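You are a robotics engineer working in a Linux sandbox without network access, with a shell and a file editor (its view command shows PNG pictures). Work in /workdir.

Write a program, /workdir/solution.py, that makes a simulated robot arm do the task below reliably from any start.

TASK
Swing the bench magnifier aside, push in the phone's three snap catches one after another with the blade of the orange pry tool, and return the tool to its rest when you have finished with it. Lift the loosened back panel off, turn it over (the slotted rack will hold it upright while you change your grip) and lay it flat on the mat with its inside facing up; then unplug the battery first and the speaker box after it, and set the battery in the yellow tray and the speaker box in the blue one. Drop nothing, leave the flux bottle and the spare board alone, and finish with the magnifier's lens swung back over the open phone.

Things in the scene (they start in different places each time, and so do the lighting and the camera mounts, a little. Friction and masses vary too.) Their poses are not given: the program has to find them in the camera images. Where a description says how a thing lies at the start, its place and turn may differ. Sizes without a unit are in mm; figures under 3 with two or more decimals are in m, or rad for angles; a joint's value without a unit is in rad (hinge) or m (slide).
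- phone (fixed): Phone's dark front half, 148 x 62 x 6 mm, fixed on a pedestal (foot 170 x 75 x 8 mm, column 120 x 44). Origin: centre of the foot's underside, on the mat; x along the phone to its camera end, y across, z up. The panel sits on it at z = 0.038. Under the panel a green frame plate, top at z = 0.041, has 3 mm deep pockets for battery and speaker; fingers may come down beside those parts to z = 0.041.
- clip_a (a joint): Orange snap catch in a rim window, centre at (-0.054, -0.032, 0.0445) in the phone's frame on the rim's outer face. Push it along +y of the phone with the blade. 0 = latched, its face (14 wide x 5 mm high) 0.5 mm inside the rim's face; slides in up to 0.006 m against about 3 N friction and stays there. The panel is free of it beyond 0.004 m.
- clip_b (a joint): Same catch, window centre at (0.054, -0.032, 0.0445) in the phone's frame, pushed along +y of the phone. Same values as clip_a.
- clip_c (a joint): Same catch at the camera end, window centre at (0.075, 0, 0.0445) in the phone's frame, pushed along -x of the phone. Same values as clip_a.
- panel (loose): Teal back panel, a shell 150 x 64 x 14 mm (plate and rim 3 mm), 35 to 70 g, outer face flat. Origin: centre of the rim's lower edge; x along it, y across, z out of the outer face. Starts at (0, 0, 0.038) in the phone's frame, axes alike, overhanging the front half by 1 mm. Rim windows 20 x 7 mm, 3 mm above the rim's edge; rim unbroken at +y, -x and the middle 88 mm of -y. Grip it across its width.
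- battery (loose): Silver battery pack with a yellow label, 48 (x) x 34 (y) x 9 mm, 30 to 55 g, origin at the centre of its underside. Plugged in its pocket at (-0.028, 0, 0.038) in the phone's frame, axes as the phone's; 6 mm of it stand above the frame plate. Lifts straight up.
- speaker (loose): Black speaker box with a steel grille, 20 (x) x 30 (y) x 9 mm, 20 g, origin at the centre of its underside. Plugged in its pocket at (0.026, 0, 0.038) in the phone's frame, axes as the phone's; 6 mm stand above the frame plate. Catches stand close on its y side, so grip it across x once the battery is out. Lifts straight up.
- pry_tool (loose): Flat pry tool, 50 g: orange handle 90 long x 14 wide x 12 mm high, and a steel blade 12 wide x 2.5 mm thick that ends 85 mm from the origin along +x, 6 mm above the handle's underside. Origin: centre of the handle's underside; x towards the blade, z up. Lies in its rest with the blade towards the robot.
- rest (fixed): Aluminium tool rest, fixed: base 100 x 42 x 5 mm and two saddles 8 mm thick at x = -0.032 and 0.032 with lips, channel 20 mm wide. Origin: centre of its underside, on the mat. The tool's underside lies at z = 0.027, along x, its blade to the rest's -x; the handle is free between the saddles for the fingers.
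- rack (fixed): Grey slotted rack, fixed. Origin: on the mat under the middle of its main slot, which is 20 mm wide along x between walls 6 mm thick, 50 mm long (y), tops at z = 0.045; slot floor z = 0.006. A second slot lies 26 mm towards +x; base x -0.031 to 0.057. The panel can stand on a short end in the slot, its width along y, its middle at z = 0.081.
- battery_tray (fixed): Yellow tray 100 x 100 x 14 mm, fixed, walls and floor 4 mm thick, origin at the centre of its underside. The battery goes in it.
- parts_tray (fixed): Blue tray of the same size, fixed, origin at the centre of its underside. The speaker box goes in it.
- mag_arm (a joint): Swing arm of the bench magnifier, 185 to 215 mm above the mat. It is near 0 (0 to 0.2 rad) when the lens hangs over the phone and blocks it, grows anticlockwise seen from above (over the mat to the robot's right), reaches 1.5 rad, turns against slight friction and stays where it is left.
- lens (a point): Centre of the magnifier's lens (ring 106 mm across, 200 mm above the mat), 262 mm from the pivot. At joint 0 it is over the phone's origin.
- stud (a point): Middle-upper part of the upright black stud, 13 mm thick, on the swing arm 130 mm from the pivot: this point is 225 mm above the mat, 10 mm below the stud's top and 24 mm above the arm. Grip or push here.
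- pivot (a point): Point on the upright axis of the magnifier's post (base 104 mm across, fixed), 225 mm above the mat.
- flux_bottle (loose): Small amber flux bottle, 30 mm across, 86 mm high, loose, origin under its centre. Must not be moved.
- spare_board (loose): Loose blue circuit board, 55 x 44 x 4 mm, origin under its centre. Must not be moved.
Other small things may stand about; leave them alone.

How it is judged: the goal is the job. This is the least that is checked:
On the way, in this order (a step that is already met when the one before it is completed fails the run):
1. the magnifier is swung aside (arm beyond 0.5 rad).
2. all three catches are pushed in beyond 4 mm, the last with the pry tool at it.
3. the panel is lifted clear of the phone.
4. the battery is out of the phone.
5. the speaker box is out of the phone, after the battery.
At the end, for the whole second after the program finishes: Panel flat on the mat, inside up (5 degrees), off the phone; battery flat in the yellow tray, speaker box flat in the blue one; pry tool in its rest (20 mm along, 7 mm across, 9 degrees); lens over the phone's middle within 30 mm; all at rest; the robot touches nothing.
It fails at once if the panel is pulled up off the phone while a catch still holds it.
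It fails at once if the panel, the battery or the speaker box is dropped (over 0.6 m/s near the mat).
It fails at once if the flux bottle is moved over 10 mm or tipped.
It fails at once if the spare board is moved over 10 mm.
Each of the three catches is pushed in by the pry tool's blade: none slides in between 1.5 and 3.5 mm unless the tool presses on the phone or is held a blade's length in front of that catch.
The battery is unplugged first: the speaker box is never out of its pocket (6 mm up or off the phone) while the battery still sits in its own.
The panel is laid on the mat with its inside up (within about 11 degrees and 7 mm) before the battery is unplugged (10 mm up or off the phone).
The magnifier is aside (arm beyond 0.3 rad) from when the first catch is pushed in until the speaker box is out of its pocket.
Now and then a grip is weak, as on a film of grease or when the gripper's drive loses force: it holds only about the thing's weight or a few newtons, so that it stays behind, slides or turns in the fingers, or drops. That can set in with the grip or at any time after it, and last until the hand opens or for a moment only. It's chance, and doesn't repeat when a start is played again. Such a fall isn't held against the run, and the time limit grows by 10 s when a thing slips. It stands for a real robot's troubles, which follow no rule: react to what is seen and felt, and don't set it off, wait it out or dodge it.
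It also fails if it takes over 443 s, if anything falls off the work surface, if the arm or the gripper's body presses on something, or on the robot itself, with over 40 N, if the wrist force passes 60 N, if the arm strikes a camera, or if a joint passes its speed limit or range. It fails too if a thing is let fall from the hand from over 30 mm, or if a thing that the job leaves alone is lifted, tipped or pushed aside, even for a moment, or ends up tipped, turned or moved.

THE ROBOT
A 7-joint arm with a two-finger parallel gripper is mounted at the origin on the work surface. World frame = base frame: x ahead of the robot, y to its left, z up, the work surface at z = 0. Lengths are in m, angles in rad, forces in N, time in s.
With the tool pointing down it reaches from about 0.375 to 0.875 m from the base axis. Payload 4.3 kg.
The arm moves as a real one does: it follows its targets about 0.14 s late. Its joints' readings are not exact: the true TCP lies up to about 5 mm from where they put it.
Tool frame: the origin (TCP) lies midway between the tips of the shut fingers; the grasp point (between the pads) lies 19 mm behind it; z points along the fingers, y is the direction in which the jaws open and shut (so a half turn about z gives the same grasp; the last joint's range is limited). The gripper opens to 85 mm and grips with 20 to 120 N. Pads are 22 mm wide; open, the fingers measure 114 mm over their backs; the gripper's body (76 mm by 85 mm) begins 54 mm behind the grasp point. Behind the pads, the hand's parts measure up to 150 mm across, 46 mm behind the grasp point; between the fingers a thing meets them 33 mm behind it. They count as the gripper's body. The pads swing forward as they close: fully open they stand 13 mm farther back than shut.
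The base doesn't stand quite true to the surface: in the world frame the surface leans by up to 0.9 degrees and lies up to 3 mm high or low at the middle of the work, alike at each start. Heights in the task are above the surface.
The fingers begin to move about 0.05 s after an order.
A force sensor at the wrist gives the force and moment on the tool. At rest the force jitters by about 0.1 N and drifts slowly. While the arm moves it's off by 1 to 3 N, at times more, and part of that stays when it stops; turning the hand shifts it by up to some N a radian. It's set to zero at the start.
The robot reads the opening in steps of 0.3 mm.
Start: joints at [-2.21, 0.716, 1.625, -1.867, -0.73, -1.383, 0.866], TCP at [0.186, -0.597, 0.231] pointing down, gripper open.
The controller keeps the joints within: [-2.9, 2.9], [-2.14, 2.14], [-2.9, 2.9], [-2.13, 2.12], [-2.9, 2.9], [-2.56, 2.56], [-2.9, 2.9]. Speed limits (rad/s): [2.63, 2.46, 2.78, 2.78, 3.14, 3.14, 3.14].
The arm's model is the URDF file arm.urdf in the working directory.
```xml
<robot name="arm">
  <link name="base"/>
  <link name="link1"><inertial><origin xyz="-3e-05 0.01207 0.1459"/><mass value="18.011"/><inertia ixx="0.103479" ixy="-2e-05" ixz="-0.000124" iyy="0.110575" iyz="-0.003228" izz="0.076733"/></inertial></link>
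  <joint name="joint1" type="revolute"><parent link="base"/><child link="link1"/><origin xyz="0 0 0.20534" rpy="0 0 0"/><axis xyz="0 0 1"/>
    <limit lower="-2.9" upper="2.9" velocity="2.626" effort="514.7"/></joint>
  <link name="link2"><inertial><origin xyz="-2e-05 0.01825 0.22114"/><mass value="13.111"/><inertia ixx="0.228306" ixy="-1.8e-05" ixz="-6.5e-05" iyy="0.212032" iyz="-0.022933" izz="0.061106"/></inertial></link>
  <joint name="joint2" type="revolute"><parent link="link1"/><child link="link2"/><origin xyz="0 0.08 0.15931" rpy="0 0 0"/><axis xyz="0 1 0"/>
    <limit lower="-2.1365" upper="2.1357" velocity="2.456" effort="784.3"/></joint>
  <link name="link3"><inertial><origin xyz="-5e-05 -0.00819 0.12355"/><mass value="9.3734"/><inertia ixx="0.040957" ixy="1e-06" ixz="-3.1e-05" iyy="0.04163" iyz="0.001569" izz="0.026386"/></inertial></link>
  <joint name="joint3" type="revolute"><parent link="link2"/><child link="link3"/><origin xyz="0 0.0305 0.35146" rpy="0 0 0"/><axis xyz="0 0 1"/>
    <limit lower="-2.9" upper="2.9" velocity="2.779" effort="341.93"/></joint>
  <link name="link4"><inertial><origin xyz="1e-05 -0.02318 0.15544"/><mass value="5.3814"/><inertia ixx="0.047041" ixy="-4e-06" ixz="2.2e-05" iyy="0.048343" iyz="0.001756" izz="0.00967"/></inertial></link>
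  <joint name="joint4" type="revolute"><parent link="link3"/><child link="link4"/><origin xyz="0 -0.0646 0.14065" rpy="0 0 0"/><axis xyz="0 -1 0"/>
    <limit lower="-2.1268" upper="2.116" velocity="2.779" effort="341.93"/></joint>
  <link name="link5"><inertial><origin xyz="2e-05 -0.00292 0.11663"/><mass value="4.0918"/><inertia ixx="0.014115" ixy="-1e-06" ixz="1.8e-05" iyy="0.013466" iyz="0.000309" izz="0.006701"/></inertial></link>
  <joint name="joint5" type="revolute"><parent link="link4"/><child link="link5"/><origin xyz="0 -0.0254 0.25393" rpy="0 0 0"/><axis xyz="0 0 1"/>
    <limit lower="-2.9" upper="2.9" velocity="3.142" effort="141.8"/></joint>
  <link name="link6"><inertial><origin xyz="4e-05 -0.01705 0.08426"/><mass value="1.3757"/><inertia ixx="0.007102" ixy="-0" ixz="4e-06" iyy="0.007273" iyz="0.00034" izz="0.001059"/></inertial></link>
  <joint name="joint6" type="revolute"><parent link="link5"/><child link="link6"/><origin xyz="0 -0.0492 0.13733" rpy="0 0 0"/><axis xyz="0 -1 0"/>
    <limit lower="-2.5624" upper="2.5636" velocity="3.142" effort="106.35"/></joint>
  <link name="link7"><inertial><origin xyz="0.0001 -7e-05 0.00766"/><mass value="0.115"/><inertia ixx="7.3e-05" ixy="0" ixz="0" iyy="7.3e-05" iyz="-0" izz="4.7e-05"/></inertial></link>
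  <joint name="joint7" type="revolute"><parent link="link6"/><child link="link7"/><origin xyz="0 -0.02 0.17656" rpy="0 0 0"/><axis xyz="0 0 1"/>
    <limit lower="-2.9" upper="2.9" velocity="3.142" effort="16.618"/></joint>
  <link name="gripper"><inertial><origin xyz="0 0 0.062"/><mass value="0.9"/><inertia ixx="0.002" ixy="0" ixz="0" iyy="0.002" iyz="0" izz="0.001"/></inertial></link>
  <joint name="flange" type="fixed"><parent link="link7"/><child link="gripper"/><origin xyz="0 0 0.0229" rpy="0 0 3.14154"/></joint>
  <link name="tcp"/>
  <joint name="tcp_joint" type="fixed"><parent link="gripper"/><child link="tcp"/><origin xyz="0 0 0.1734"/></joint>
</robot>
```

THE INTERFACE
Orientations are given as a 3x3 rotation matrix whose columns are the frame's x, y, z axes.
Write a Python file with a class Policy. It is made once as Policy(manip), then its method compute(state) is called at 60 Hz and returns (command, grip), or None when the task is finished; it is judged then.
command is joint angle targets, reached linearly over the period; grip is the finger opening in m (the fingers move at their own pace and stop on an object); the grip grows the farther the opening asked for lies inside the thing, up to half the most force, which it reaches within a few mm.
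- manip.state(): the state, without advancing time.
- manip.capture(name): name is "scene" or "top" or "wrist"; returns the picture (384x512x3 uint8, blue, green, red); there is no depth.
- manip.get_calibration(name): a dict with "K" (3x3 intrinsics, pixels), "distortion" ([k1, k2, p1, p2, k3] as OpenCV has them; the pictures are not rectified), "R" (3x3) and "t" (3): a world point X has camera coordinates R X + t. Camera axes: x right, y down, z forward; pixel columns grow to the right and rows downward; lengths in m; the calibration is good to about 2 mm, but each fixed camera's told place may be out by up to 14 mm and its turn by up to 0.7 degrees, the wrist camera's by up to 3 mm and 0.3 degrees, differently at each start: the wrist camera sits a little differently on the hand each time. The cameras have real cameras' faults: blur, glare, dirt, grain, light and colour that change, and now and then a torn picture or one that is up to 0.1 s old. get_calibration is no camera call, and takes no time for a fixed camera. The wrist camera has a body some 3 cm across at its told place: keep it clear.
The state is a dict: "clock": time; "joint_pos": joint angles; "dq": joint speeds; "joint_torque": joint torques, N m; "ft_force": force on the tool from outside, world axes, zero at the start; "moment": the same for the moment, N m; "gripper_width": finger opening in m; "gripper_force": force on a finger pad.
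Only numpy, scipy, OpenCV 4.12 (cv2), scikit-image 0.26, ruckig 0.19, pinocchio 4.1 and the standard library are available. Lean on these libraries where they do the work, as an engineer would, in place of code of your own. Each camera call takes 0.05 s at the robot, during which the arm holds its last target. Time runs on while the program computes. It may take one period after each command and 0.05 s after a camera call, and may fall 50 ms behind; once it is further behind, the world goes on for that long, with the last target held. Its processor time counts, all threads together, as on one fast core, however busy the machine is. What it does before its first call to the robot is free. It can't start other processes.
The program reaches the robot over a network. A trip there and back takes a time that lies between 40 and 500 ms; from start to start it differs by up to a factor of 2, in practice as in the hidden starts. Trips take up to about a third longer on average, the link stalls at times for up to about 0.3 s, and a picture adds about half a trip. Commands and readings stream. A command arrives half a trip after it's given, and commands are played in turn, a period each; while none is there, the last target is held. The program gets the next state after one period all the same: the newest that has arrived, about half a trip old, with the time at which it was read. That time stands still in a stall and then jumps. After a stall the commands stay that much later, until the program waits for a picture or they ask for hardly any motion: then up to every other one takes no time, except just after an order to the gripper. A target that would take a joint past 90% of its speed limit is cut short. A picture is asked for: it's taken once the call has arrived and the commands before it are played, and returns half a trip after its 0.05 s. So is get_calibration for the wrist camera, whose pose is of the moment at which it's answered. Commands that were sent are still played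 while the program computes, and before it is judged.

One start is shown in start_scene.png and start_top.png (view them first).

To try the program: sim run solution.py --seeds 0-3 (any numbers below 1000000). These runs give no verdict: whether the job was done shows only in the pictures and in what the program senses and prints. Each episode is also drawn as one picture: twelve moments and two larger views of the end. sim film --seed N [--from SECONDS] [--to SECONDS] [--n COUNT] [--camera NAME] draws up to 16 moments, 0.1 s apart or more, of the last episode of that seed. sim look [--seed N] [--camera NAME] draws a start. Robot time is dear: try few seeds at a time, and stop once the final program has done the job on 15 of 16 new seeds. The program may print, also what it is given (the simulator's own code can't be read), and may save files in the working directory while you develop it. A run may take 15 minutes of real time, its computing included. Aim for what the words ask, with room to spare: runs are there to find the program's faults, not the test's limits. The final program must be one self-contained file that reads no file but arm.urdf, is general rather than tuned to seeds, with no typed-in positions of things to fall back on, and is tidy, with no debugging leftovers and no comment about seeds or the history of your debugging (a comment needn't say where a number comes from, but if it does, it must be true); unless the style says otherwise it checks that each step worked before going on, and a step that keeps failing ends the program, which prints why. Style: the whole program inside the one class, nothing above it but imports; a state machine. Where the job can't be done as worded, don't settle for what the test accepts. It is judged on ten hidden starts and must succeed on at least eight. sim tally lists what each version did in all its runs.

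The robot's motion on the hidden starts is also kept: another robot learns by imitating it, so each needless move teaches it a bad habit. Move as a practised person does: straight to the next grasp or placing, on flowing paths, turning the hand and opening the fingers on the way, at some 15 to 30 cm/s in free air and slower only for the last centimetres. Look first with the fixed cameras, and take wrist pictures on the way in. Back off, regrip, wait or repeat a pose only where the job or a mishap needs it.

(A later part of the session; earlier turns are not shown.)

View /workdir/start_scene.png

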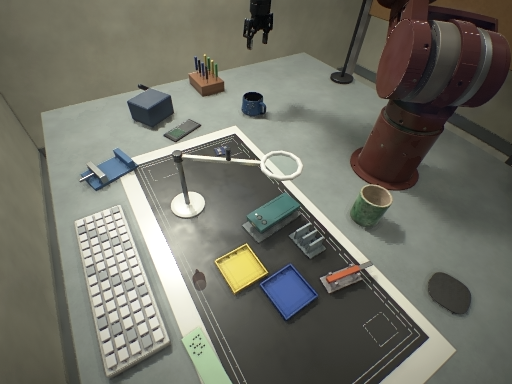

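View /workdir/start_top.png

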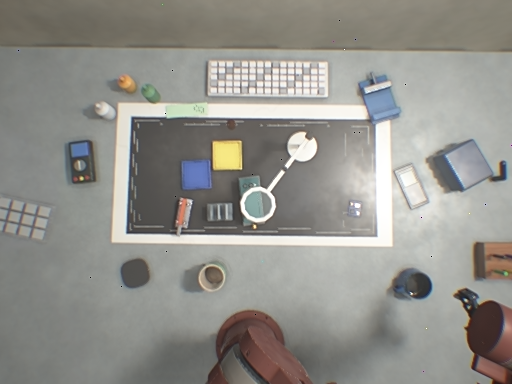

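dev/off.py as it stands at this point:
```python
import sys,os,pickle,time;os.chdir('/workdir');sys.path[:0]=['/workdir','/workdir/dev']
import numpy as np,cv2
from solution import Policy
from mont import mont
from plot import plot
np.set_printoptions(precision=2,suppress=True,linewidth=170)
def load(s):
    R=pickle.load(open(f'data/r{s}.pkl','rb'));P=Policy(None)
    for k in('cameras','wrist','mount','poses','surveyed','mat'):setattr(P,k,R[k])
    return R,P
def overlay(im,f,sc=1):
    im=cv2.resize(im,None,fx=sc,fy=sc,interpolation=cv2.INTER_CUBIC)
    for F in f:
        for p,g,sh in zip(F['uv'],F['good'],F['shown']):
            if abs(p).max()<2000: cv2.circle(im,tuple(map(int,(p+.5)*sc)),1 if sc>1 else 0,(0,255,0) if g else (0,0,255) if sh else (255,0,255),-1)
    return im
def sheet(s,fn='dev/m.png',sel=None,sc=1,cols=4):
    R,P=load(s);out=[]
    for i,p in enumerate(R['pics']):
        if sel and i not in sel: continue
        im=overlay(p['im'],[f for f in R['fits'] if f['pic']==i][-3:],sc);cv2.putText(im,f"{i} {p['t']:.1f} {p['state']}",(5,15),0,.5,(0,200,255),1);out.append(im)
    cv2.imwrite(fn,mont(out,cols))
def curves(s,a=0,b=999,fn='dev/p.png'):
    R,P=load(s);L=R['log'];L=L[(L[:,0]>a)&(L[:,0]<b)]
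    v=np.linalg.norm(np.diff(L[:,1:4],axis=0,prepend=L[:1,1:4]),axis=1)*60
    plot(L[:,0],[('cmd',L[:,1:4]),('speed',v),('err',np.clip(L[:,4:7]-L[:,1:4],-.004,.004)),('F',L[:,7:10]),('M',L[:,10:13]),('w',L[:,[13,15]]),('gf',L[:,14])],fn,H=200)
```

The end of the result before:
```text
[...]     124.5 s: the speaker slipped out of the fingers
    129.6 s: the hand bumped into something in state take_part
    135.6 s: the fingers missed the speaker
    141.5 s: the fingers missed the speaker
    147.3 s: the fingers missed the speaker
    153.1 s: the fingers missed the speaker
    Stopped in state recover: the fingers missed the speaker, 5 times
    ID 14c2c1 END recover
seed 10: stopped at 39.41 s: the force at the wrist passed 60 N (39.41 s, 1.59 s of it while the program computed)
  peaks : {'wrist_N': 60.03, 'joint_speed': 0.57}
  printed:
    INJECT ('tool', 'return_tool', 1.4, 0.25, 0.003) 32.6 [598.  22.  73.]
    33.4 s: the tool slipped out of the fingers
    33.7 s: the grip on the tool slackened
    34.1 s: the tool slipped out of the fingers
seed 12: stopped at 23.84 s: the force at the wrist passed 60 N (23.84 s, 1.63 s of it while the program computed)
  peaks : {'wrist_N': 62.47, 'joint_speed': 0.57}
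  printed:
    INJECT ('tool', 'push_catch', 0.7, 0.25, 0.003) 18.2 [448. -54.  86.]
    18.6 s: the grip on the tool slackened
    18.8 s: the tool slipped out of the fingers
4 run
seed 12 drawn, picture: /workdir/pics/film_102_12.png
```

```bash
cd /workdir/dev; cat > rs.py <<'E'
from off import *
out=[]
for s in map(int,sys.argv[1:]):
    R,P=load(s);pics=R['pics']
    for i,p in enumerate(pics):
        if p['state'] in('search',) or (p['held'] and i>4):
            im=p['im'].copy();v=P.make_view(p['im'],p['hand'],p['opening'])
            nx=pics[i+1]['poses'] if i+1<len(pics) else R['poses']
            F=[f for f in R['fits'] if f['pic']==i]
            if F:
                f=max(F,key=lambda f:f['q']);im=overlay(im,[f]);cv2.putText(im,f"{f['name']} {f['q']:.2f} {(f['pose'][:3,3]*1e3).round()} {f['pose'][2,2]:.2f}",(5,35),0,.5,(0,200,255),1)
            cv2.putText(im,f"s{s} {i} {p['t']:.1f} {p['state']}",(5,15),0,.5,(0,200,255),1);out.append(im)
cv2.imwrite('dev/m.png',mont(out[:20],4));cv2.imwrite('dev/m2.png',mont(out[20:40] or out[:1],4));print(len(out))
E
python rs.py 8 10 12 9
```

View /workdir/dev/m.png

View /workdir/dev/m2.png

```text
28
```

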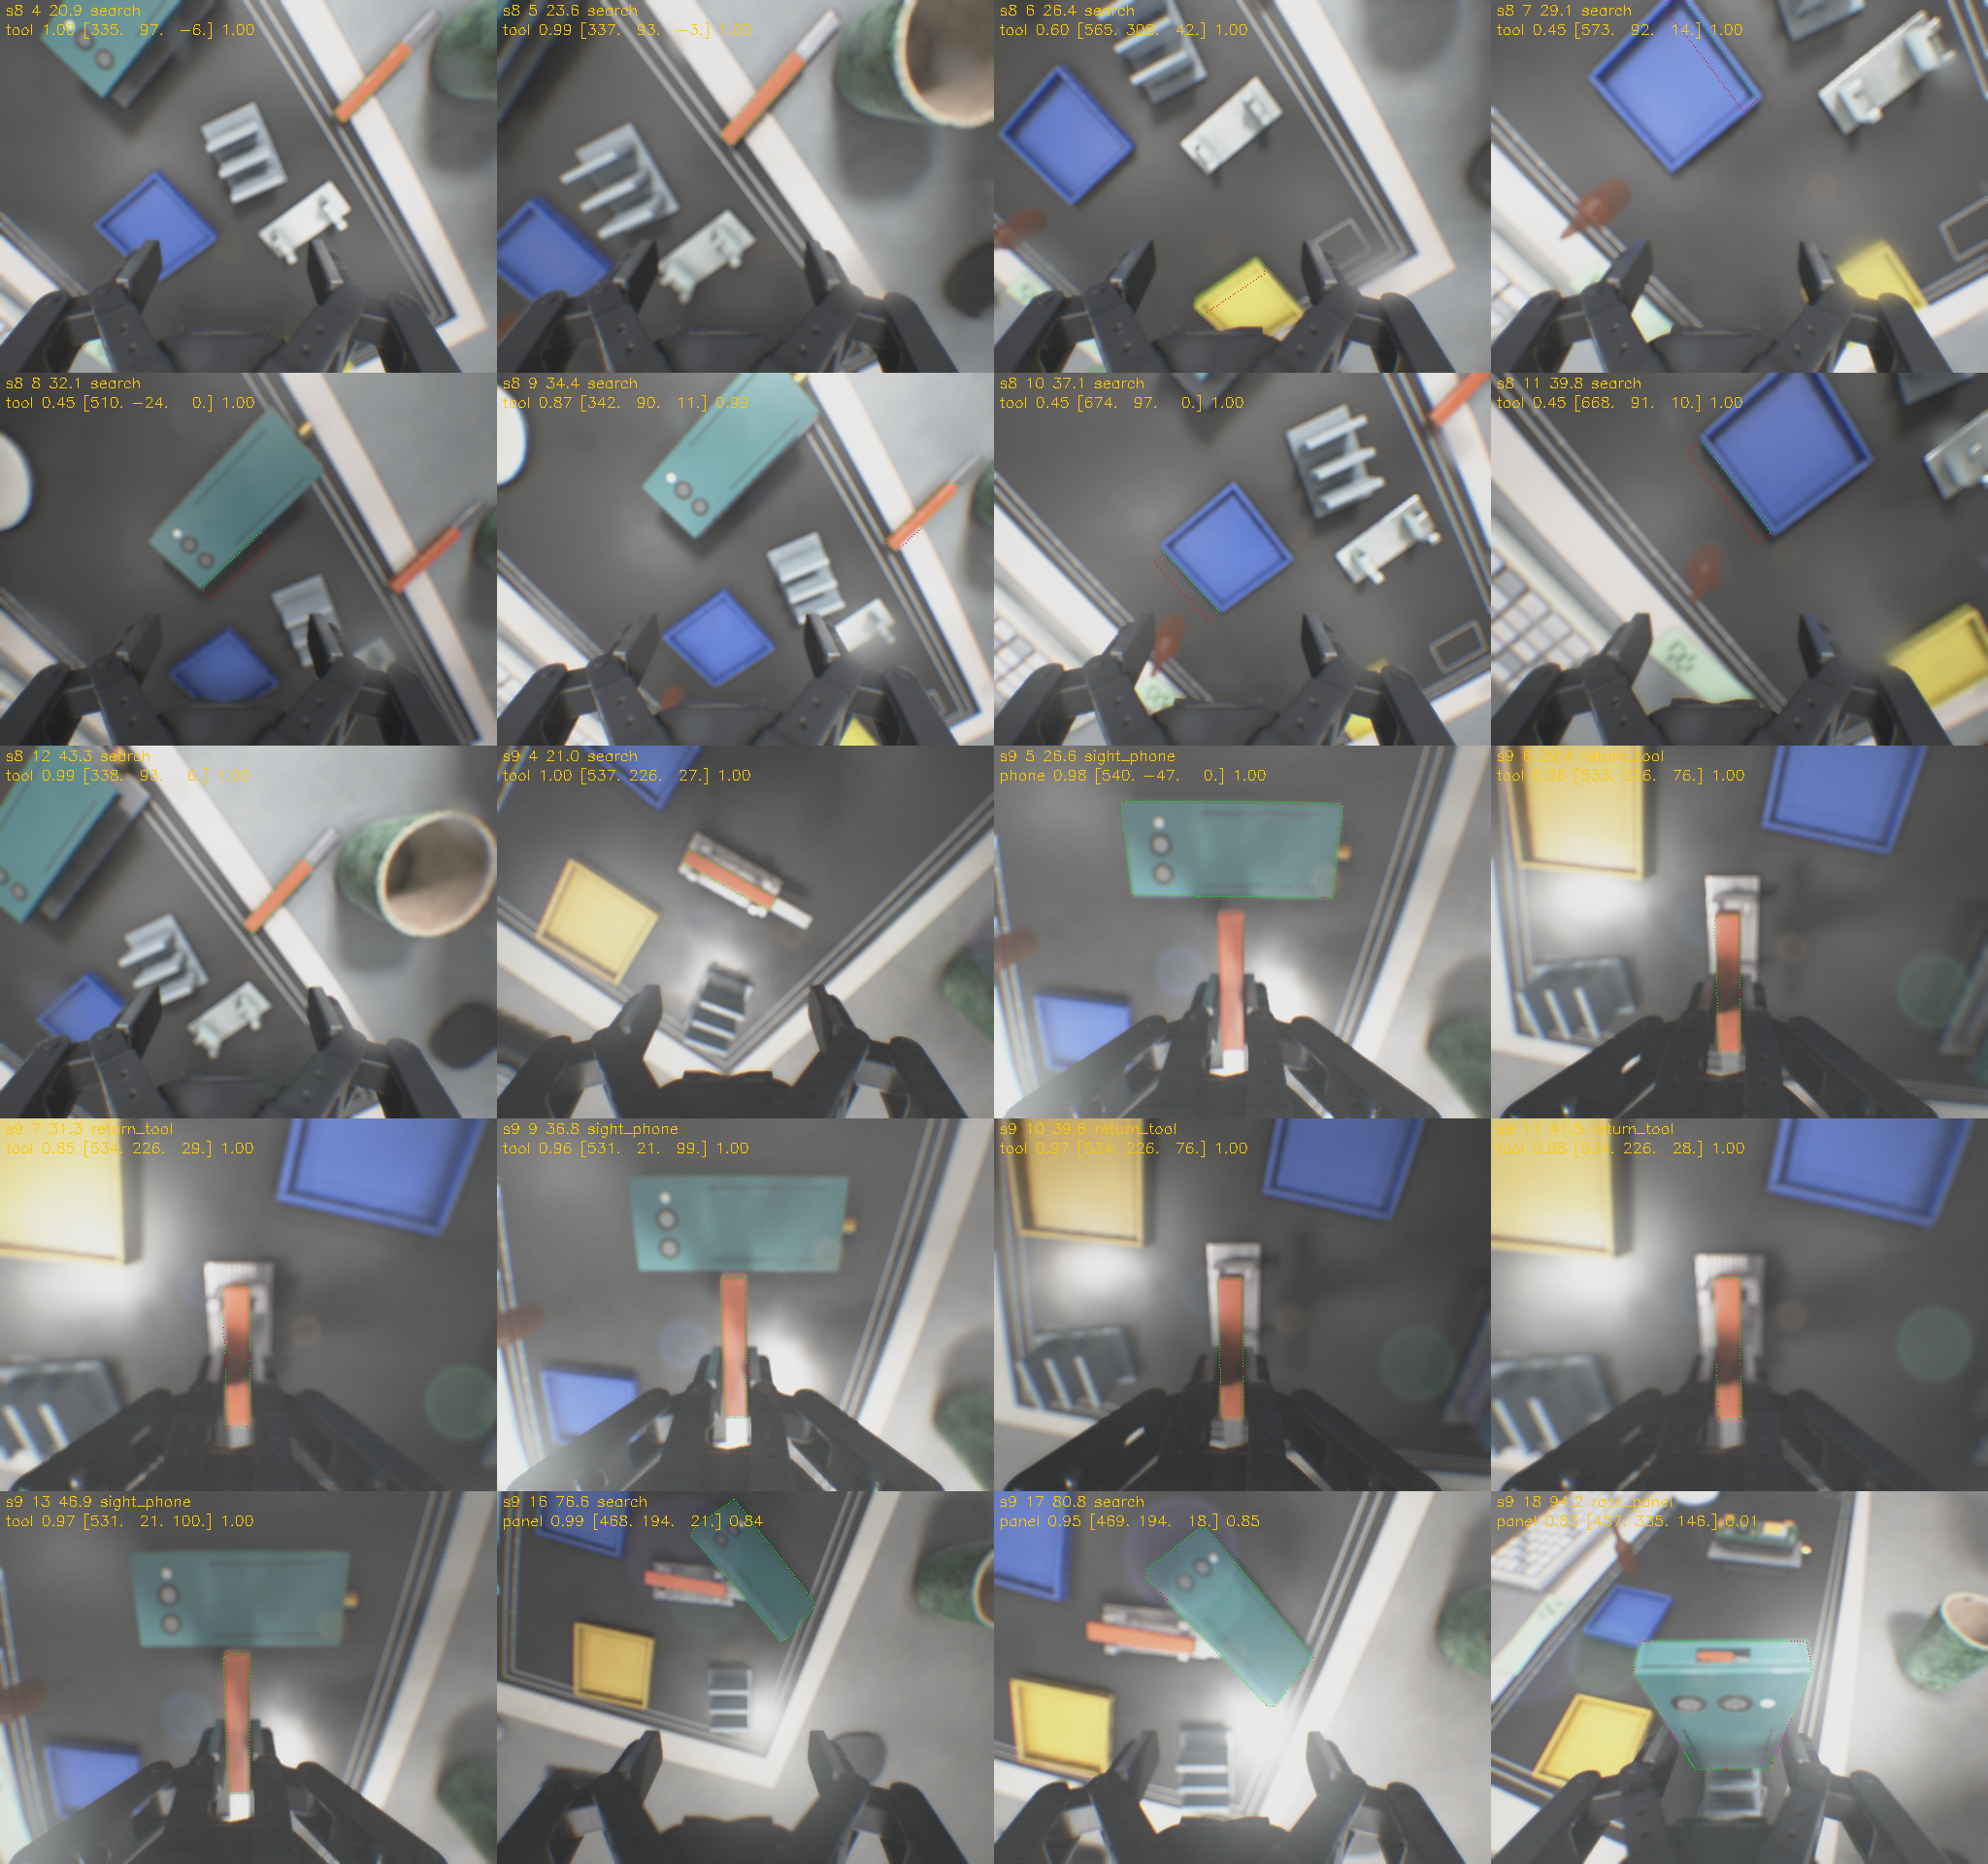

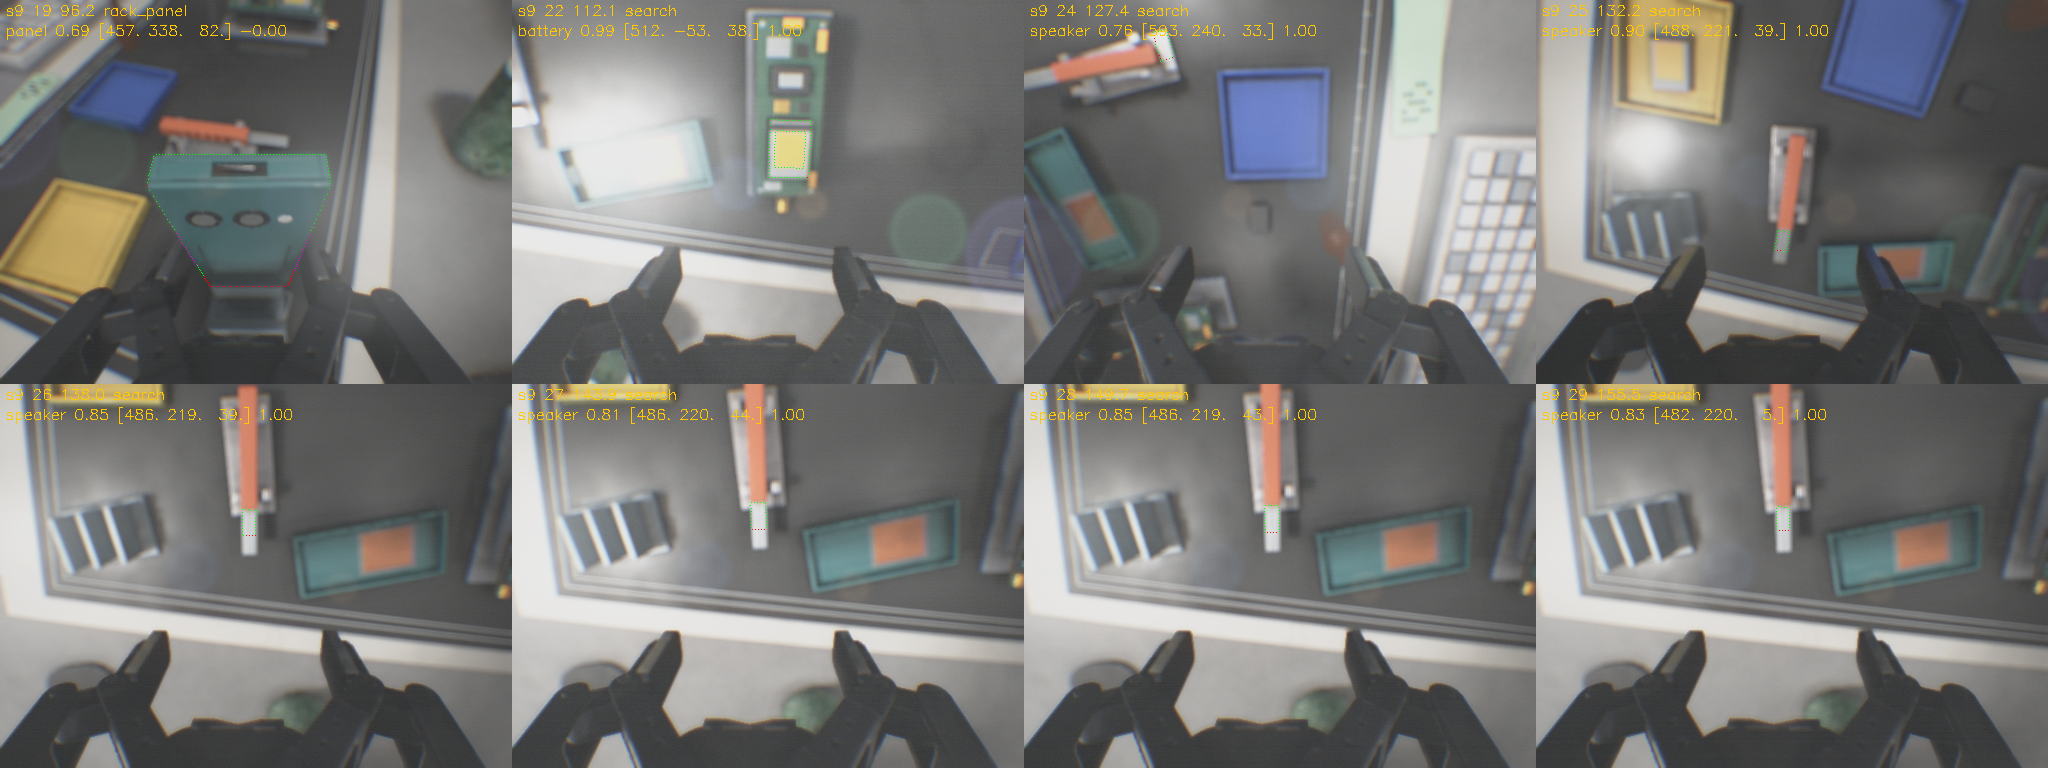

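```bash
cd /workdir; sim film --seed 10 --from 32.5 --to 39.4 --n 12 --camera wrist;sim film --seed 12 --from 18 --to 23.8 --n 12 --camera wrist; python -c "
import cv2,numpy as np,glob,os
f=sorted(glob.glob('pics/part_*'),key=os.path.getmtime)[-2:]
cv2.imwrite('dev/m.png',np.vstack([cv2.imread(x) for x in f]))
cv2.imwrite('dev/m2.png',np.vstack([cv2.imread(f'pics/film_102_{s}.png')[675:] for s in(10,12)]))"; cd dev; python -c "
from off import *
R,P=load(9)
for f in R['fits']:
    if f['name']=='tool' and f['pic']<15:
        d=np.linalg.inv(f['start'])@f['pose'];print(f['pic'],round(f['q'],2),f['pose'][:3,3]*1e3,d[:3,3]*1e3,np.degrees(cv2.Rodrigues(d[:3,:3].copy())[0].ravel()))
"
```

View /workdir/dev/m.png

View /workdir/dev/m2.png

```text
picture: /workdir/pics/part_2_10.png
picture: /workdir/pics/part_3_12.png
3 0.93 [534.55 226.15  26.98] [-0.39 -0.53 -0.02] [0.   0.   1.86]
4 1.0 [536.66 225.64  27.  ] [0.04 0.94 0.  ] [-0.   -0.   -0.06]
5 0.88 [527.97  25.02 100.82] [-0.08 -0.14 -0.13] [0.   0.03 0.08]
5 0.95 [527.68  27.67  98.79] [ 2.57 -0.24 -2.16] [0.   1.93 0.04]
5 0.95 [527.68  27.68  98.78] [ 0.01 -0.   -0.01] [ 0. -0. -0.]
6 0.93 [533.6  226.36  76.43] [ 0.47 -0.25  0.15] [ 0.   -0.02  0.02]
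6 0.96 [533.07 226.26  76.18] [ 1.02 -0.26 -0.1 ] [ 0.   -1.2   0.04]
6 0.96 [533.12 226.27  76.09] [-0.05 -0.   -0.09] [-0.    0.04 -0.  ]
7 0.84 [534.06 226.33  27.65] [ 0.24 -0.27  0.11] [ 0.   -0.01  0.1 ]
7 0.85 [534.14 226.29  28.92] [ 0.16 -0.21  1.39] [ 0.   -0.77  0.11]
7 0.85 [534.13 226.29  28.89] [ 0.02 -0.01 -0.03] [ 0.   -0.03 -0.01]
8 0.84 [534.04 225.99  26.97] [ 0.53  0.06 -0.03] [-0.    0.    0.04]
9 0.88 [530.91  20.62 101.61] [-0.22 -0.14 -0.05] [ 0.   -0.02 -0.02]
9 0.96 [531.05  20.52  98.82] [-0.32 -0.27 -2.83] [ 0.    1.47 -0.06]
9 0.95 [531.06  20.5   98.85] [-0.02 -0.    0.03] [ 0.   -0.03 -0.  ]
10 0.97 [533.81 226.17  76.32] [ 0.38 -0.27  0.11] [ 0.   -0.01  0.06]
10 0.97 [533.31 226.1   75.96] [ 0.89 -0.3  -0.25] [ 0.   -0.96  0.08]
10 0.97 [533.3  226.1   75.95] [ 0.    0.   -0.01] [-0.   -0.01 -0.  ]
11 0.83 [534.11 226.36  27.53] [ 0.12 -0.23  0.07] [ 0.   -0.02  0.15]
11 0.88 [534.09 226.31  28.15] [ 0.15 -0.19  0.69] [ 0.   -0.87  0.16]
11 0.88 [534.09 226.31  28.14] [-0.  0. -0.] [-0. -0.  0.]
12 0.63 [535.84 225.73  27.03] [0.78 0.27 0.03] [-0.   -0.    0.22]
13 0.86 [530.6   19.79 101.51] [-0.05 -0.1  -0.1 ] [-0.    0.03  0.01]
13 0.97 [530.54  20.83  99.59] [ 0.99 -0.18 -2.03] [ 0.    1.06 -0.03]
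13 0.96 [530.54  20.83  99.59] [-0.  0.  0.] [-0.    0.01 -0.  ]
14 0.88 [534.33 225.77  26.96] [ 0.29  0.33 -0.04] [-0.    0.   -0.08]
```

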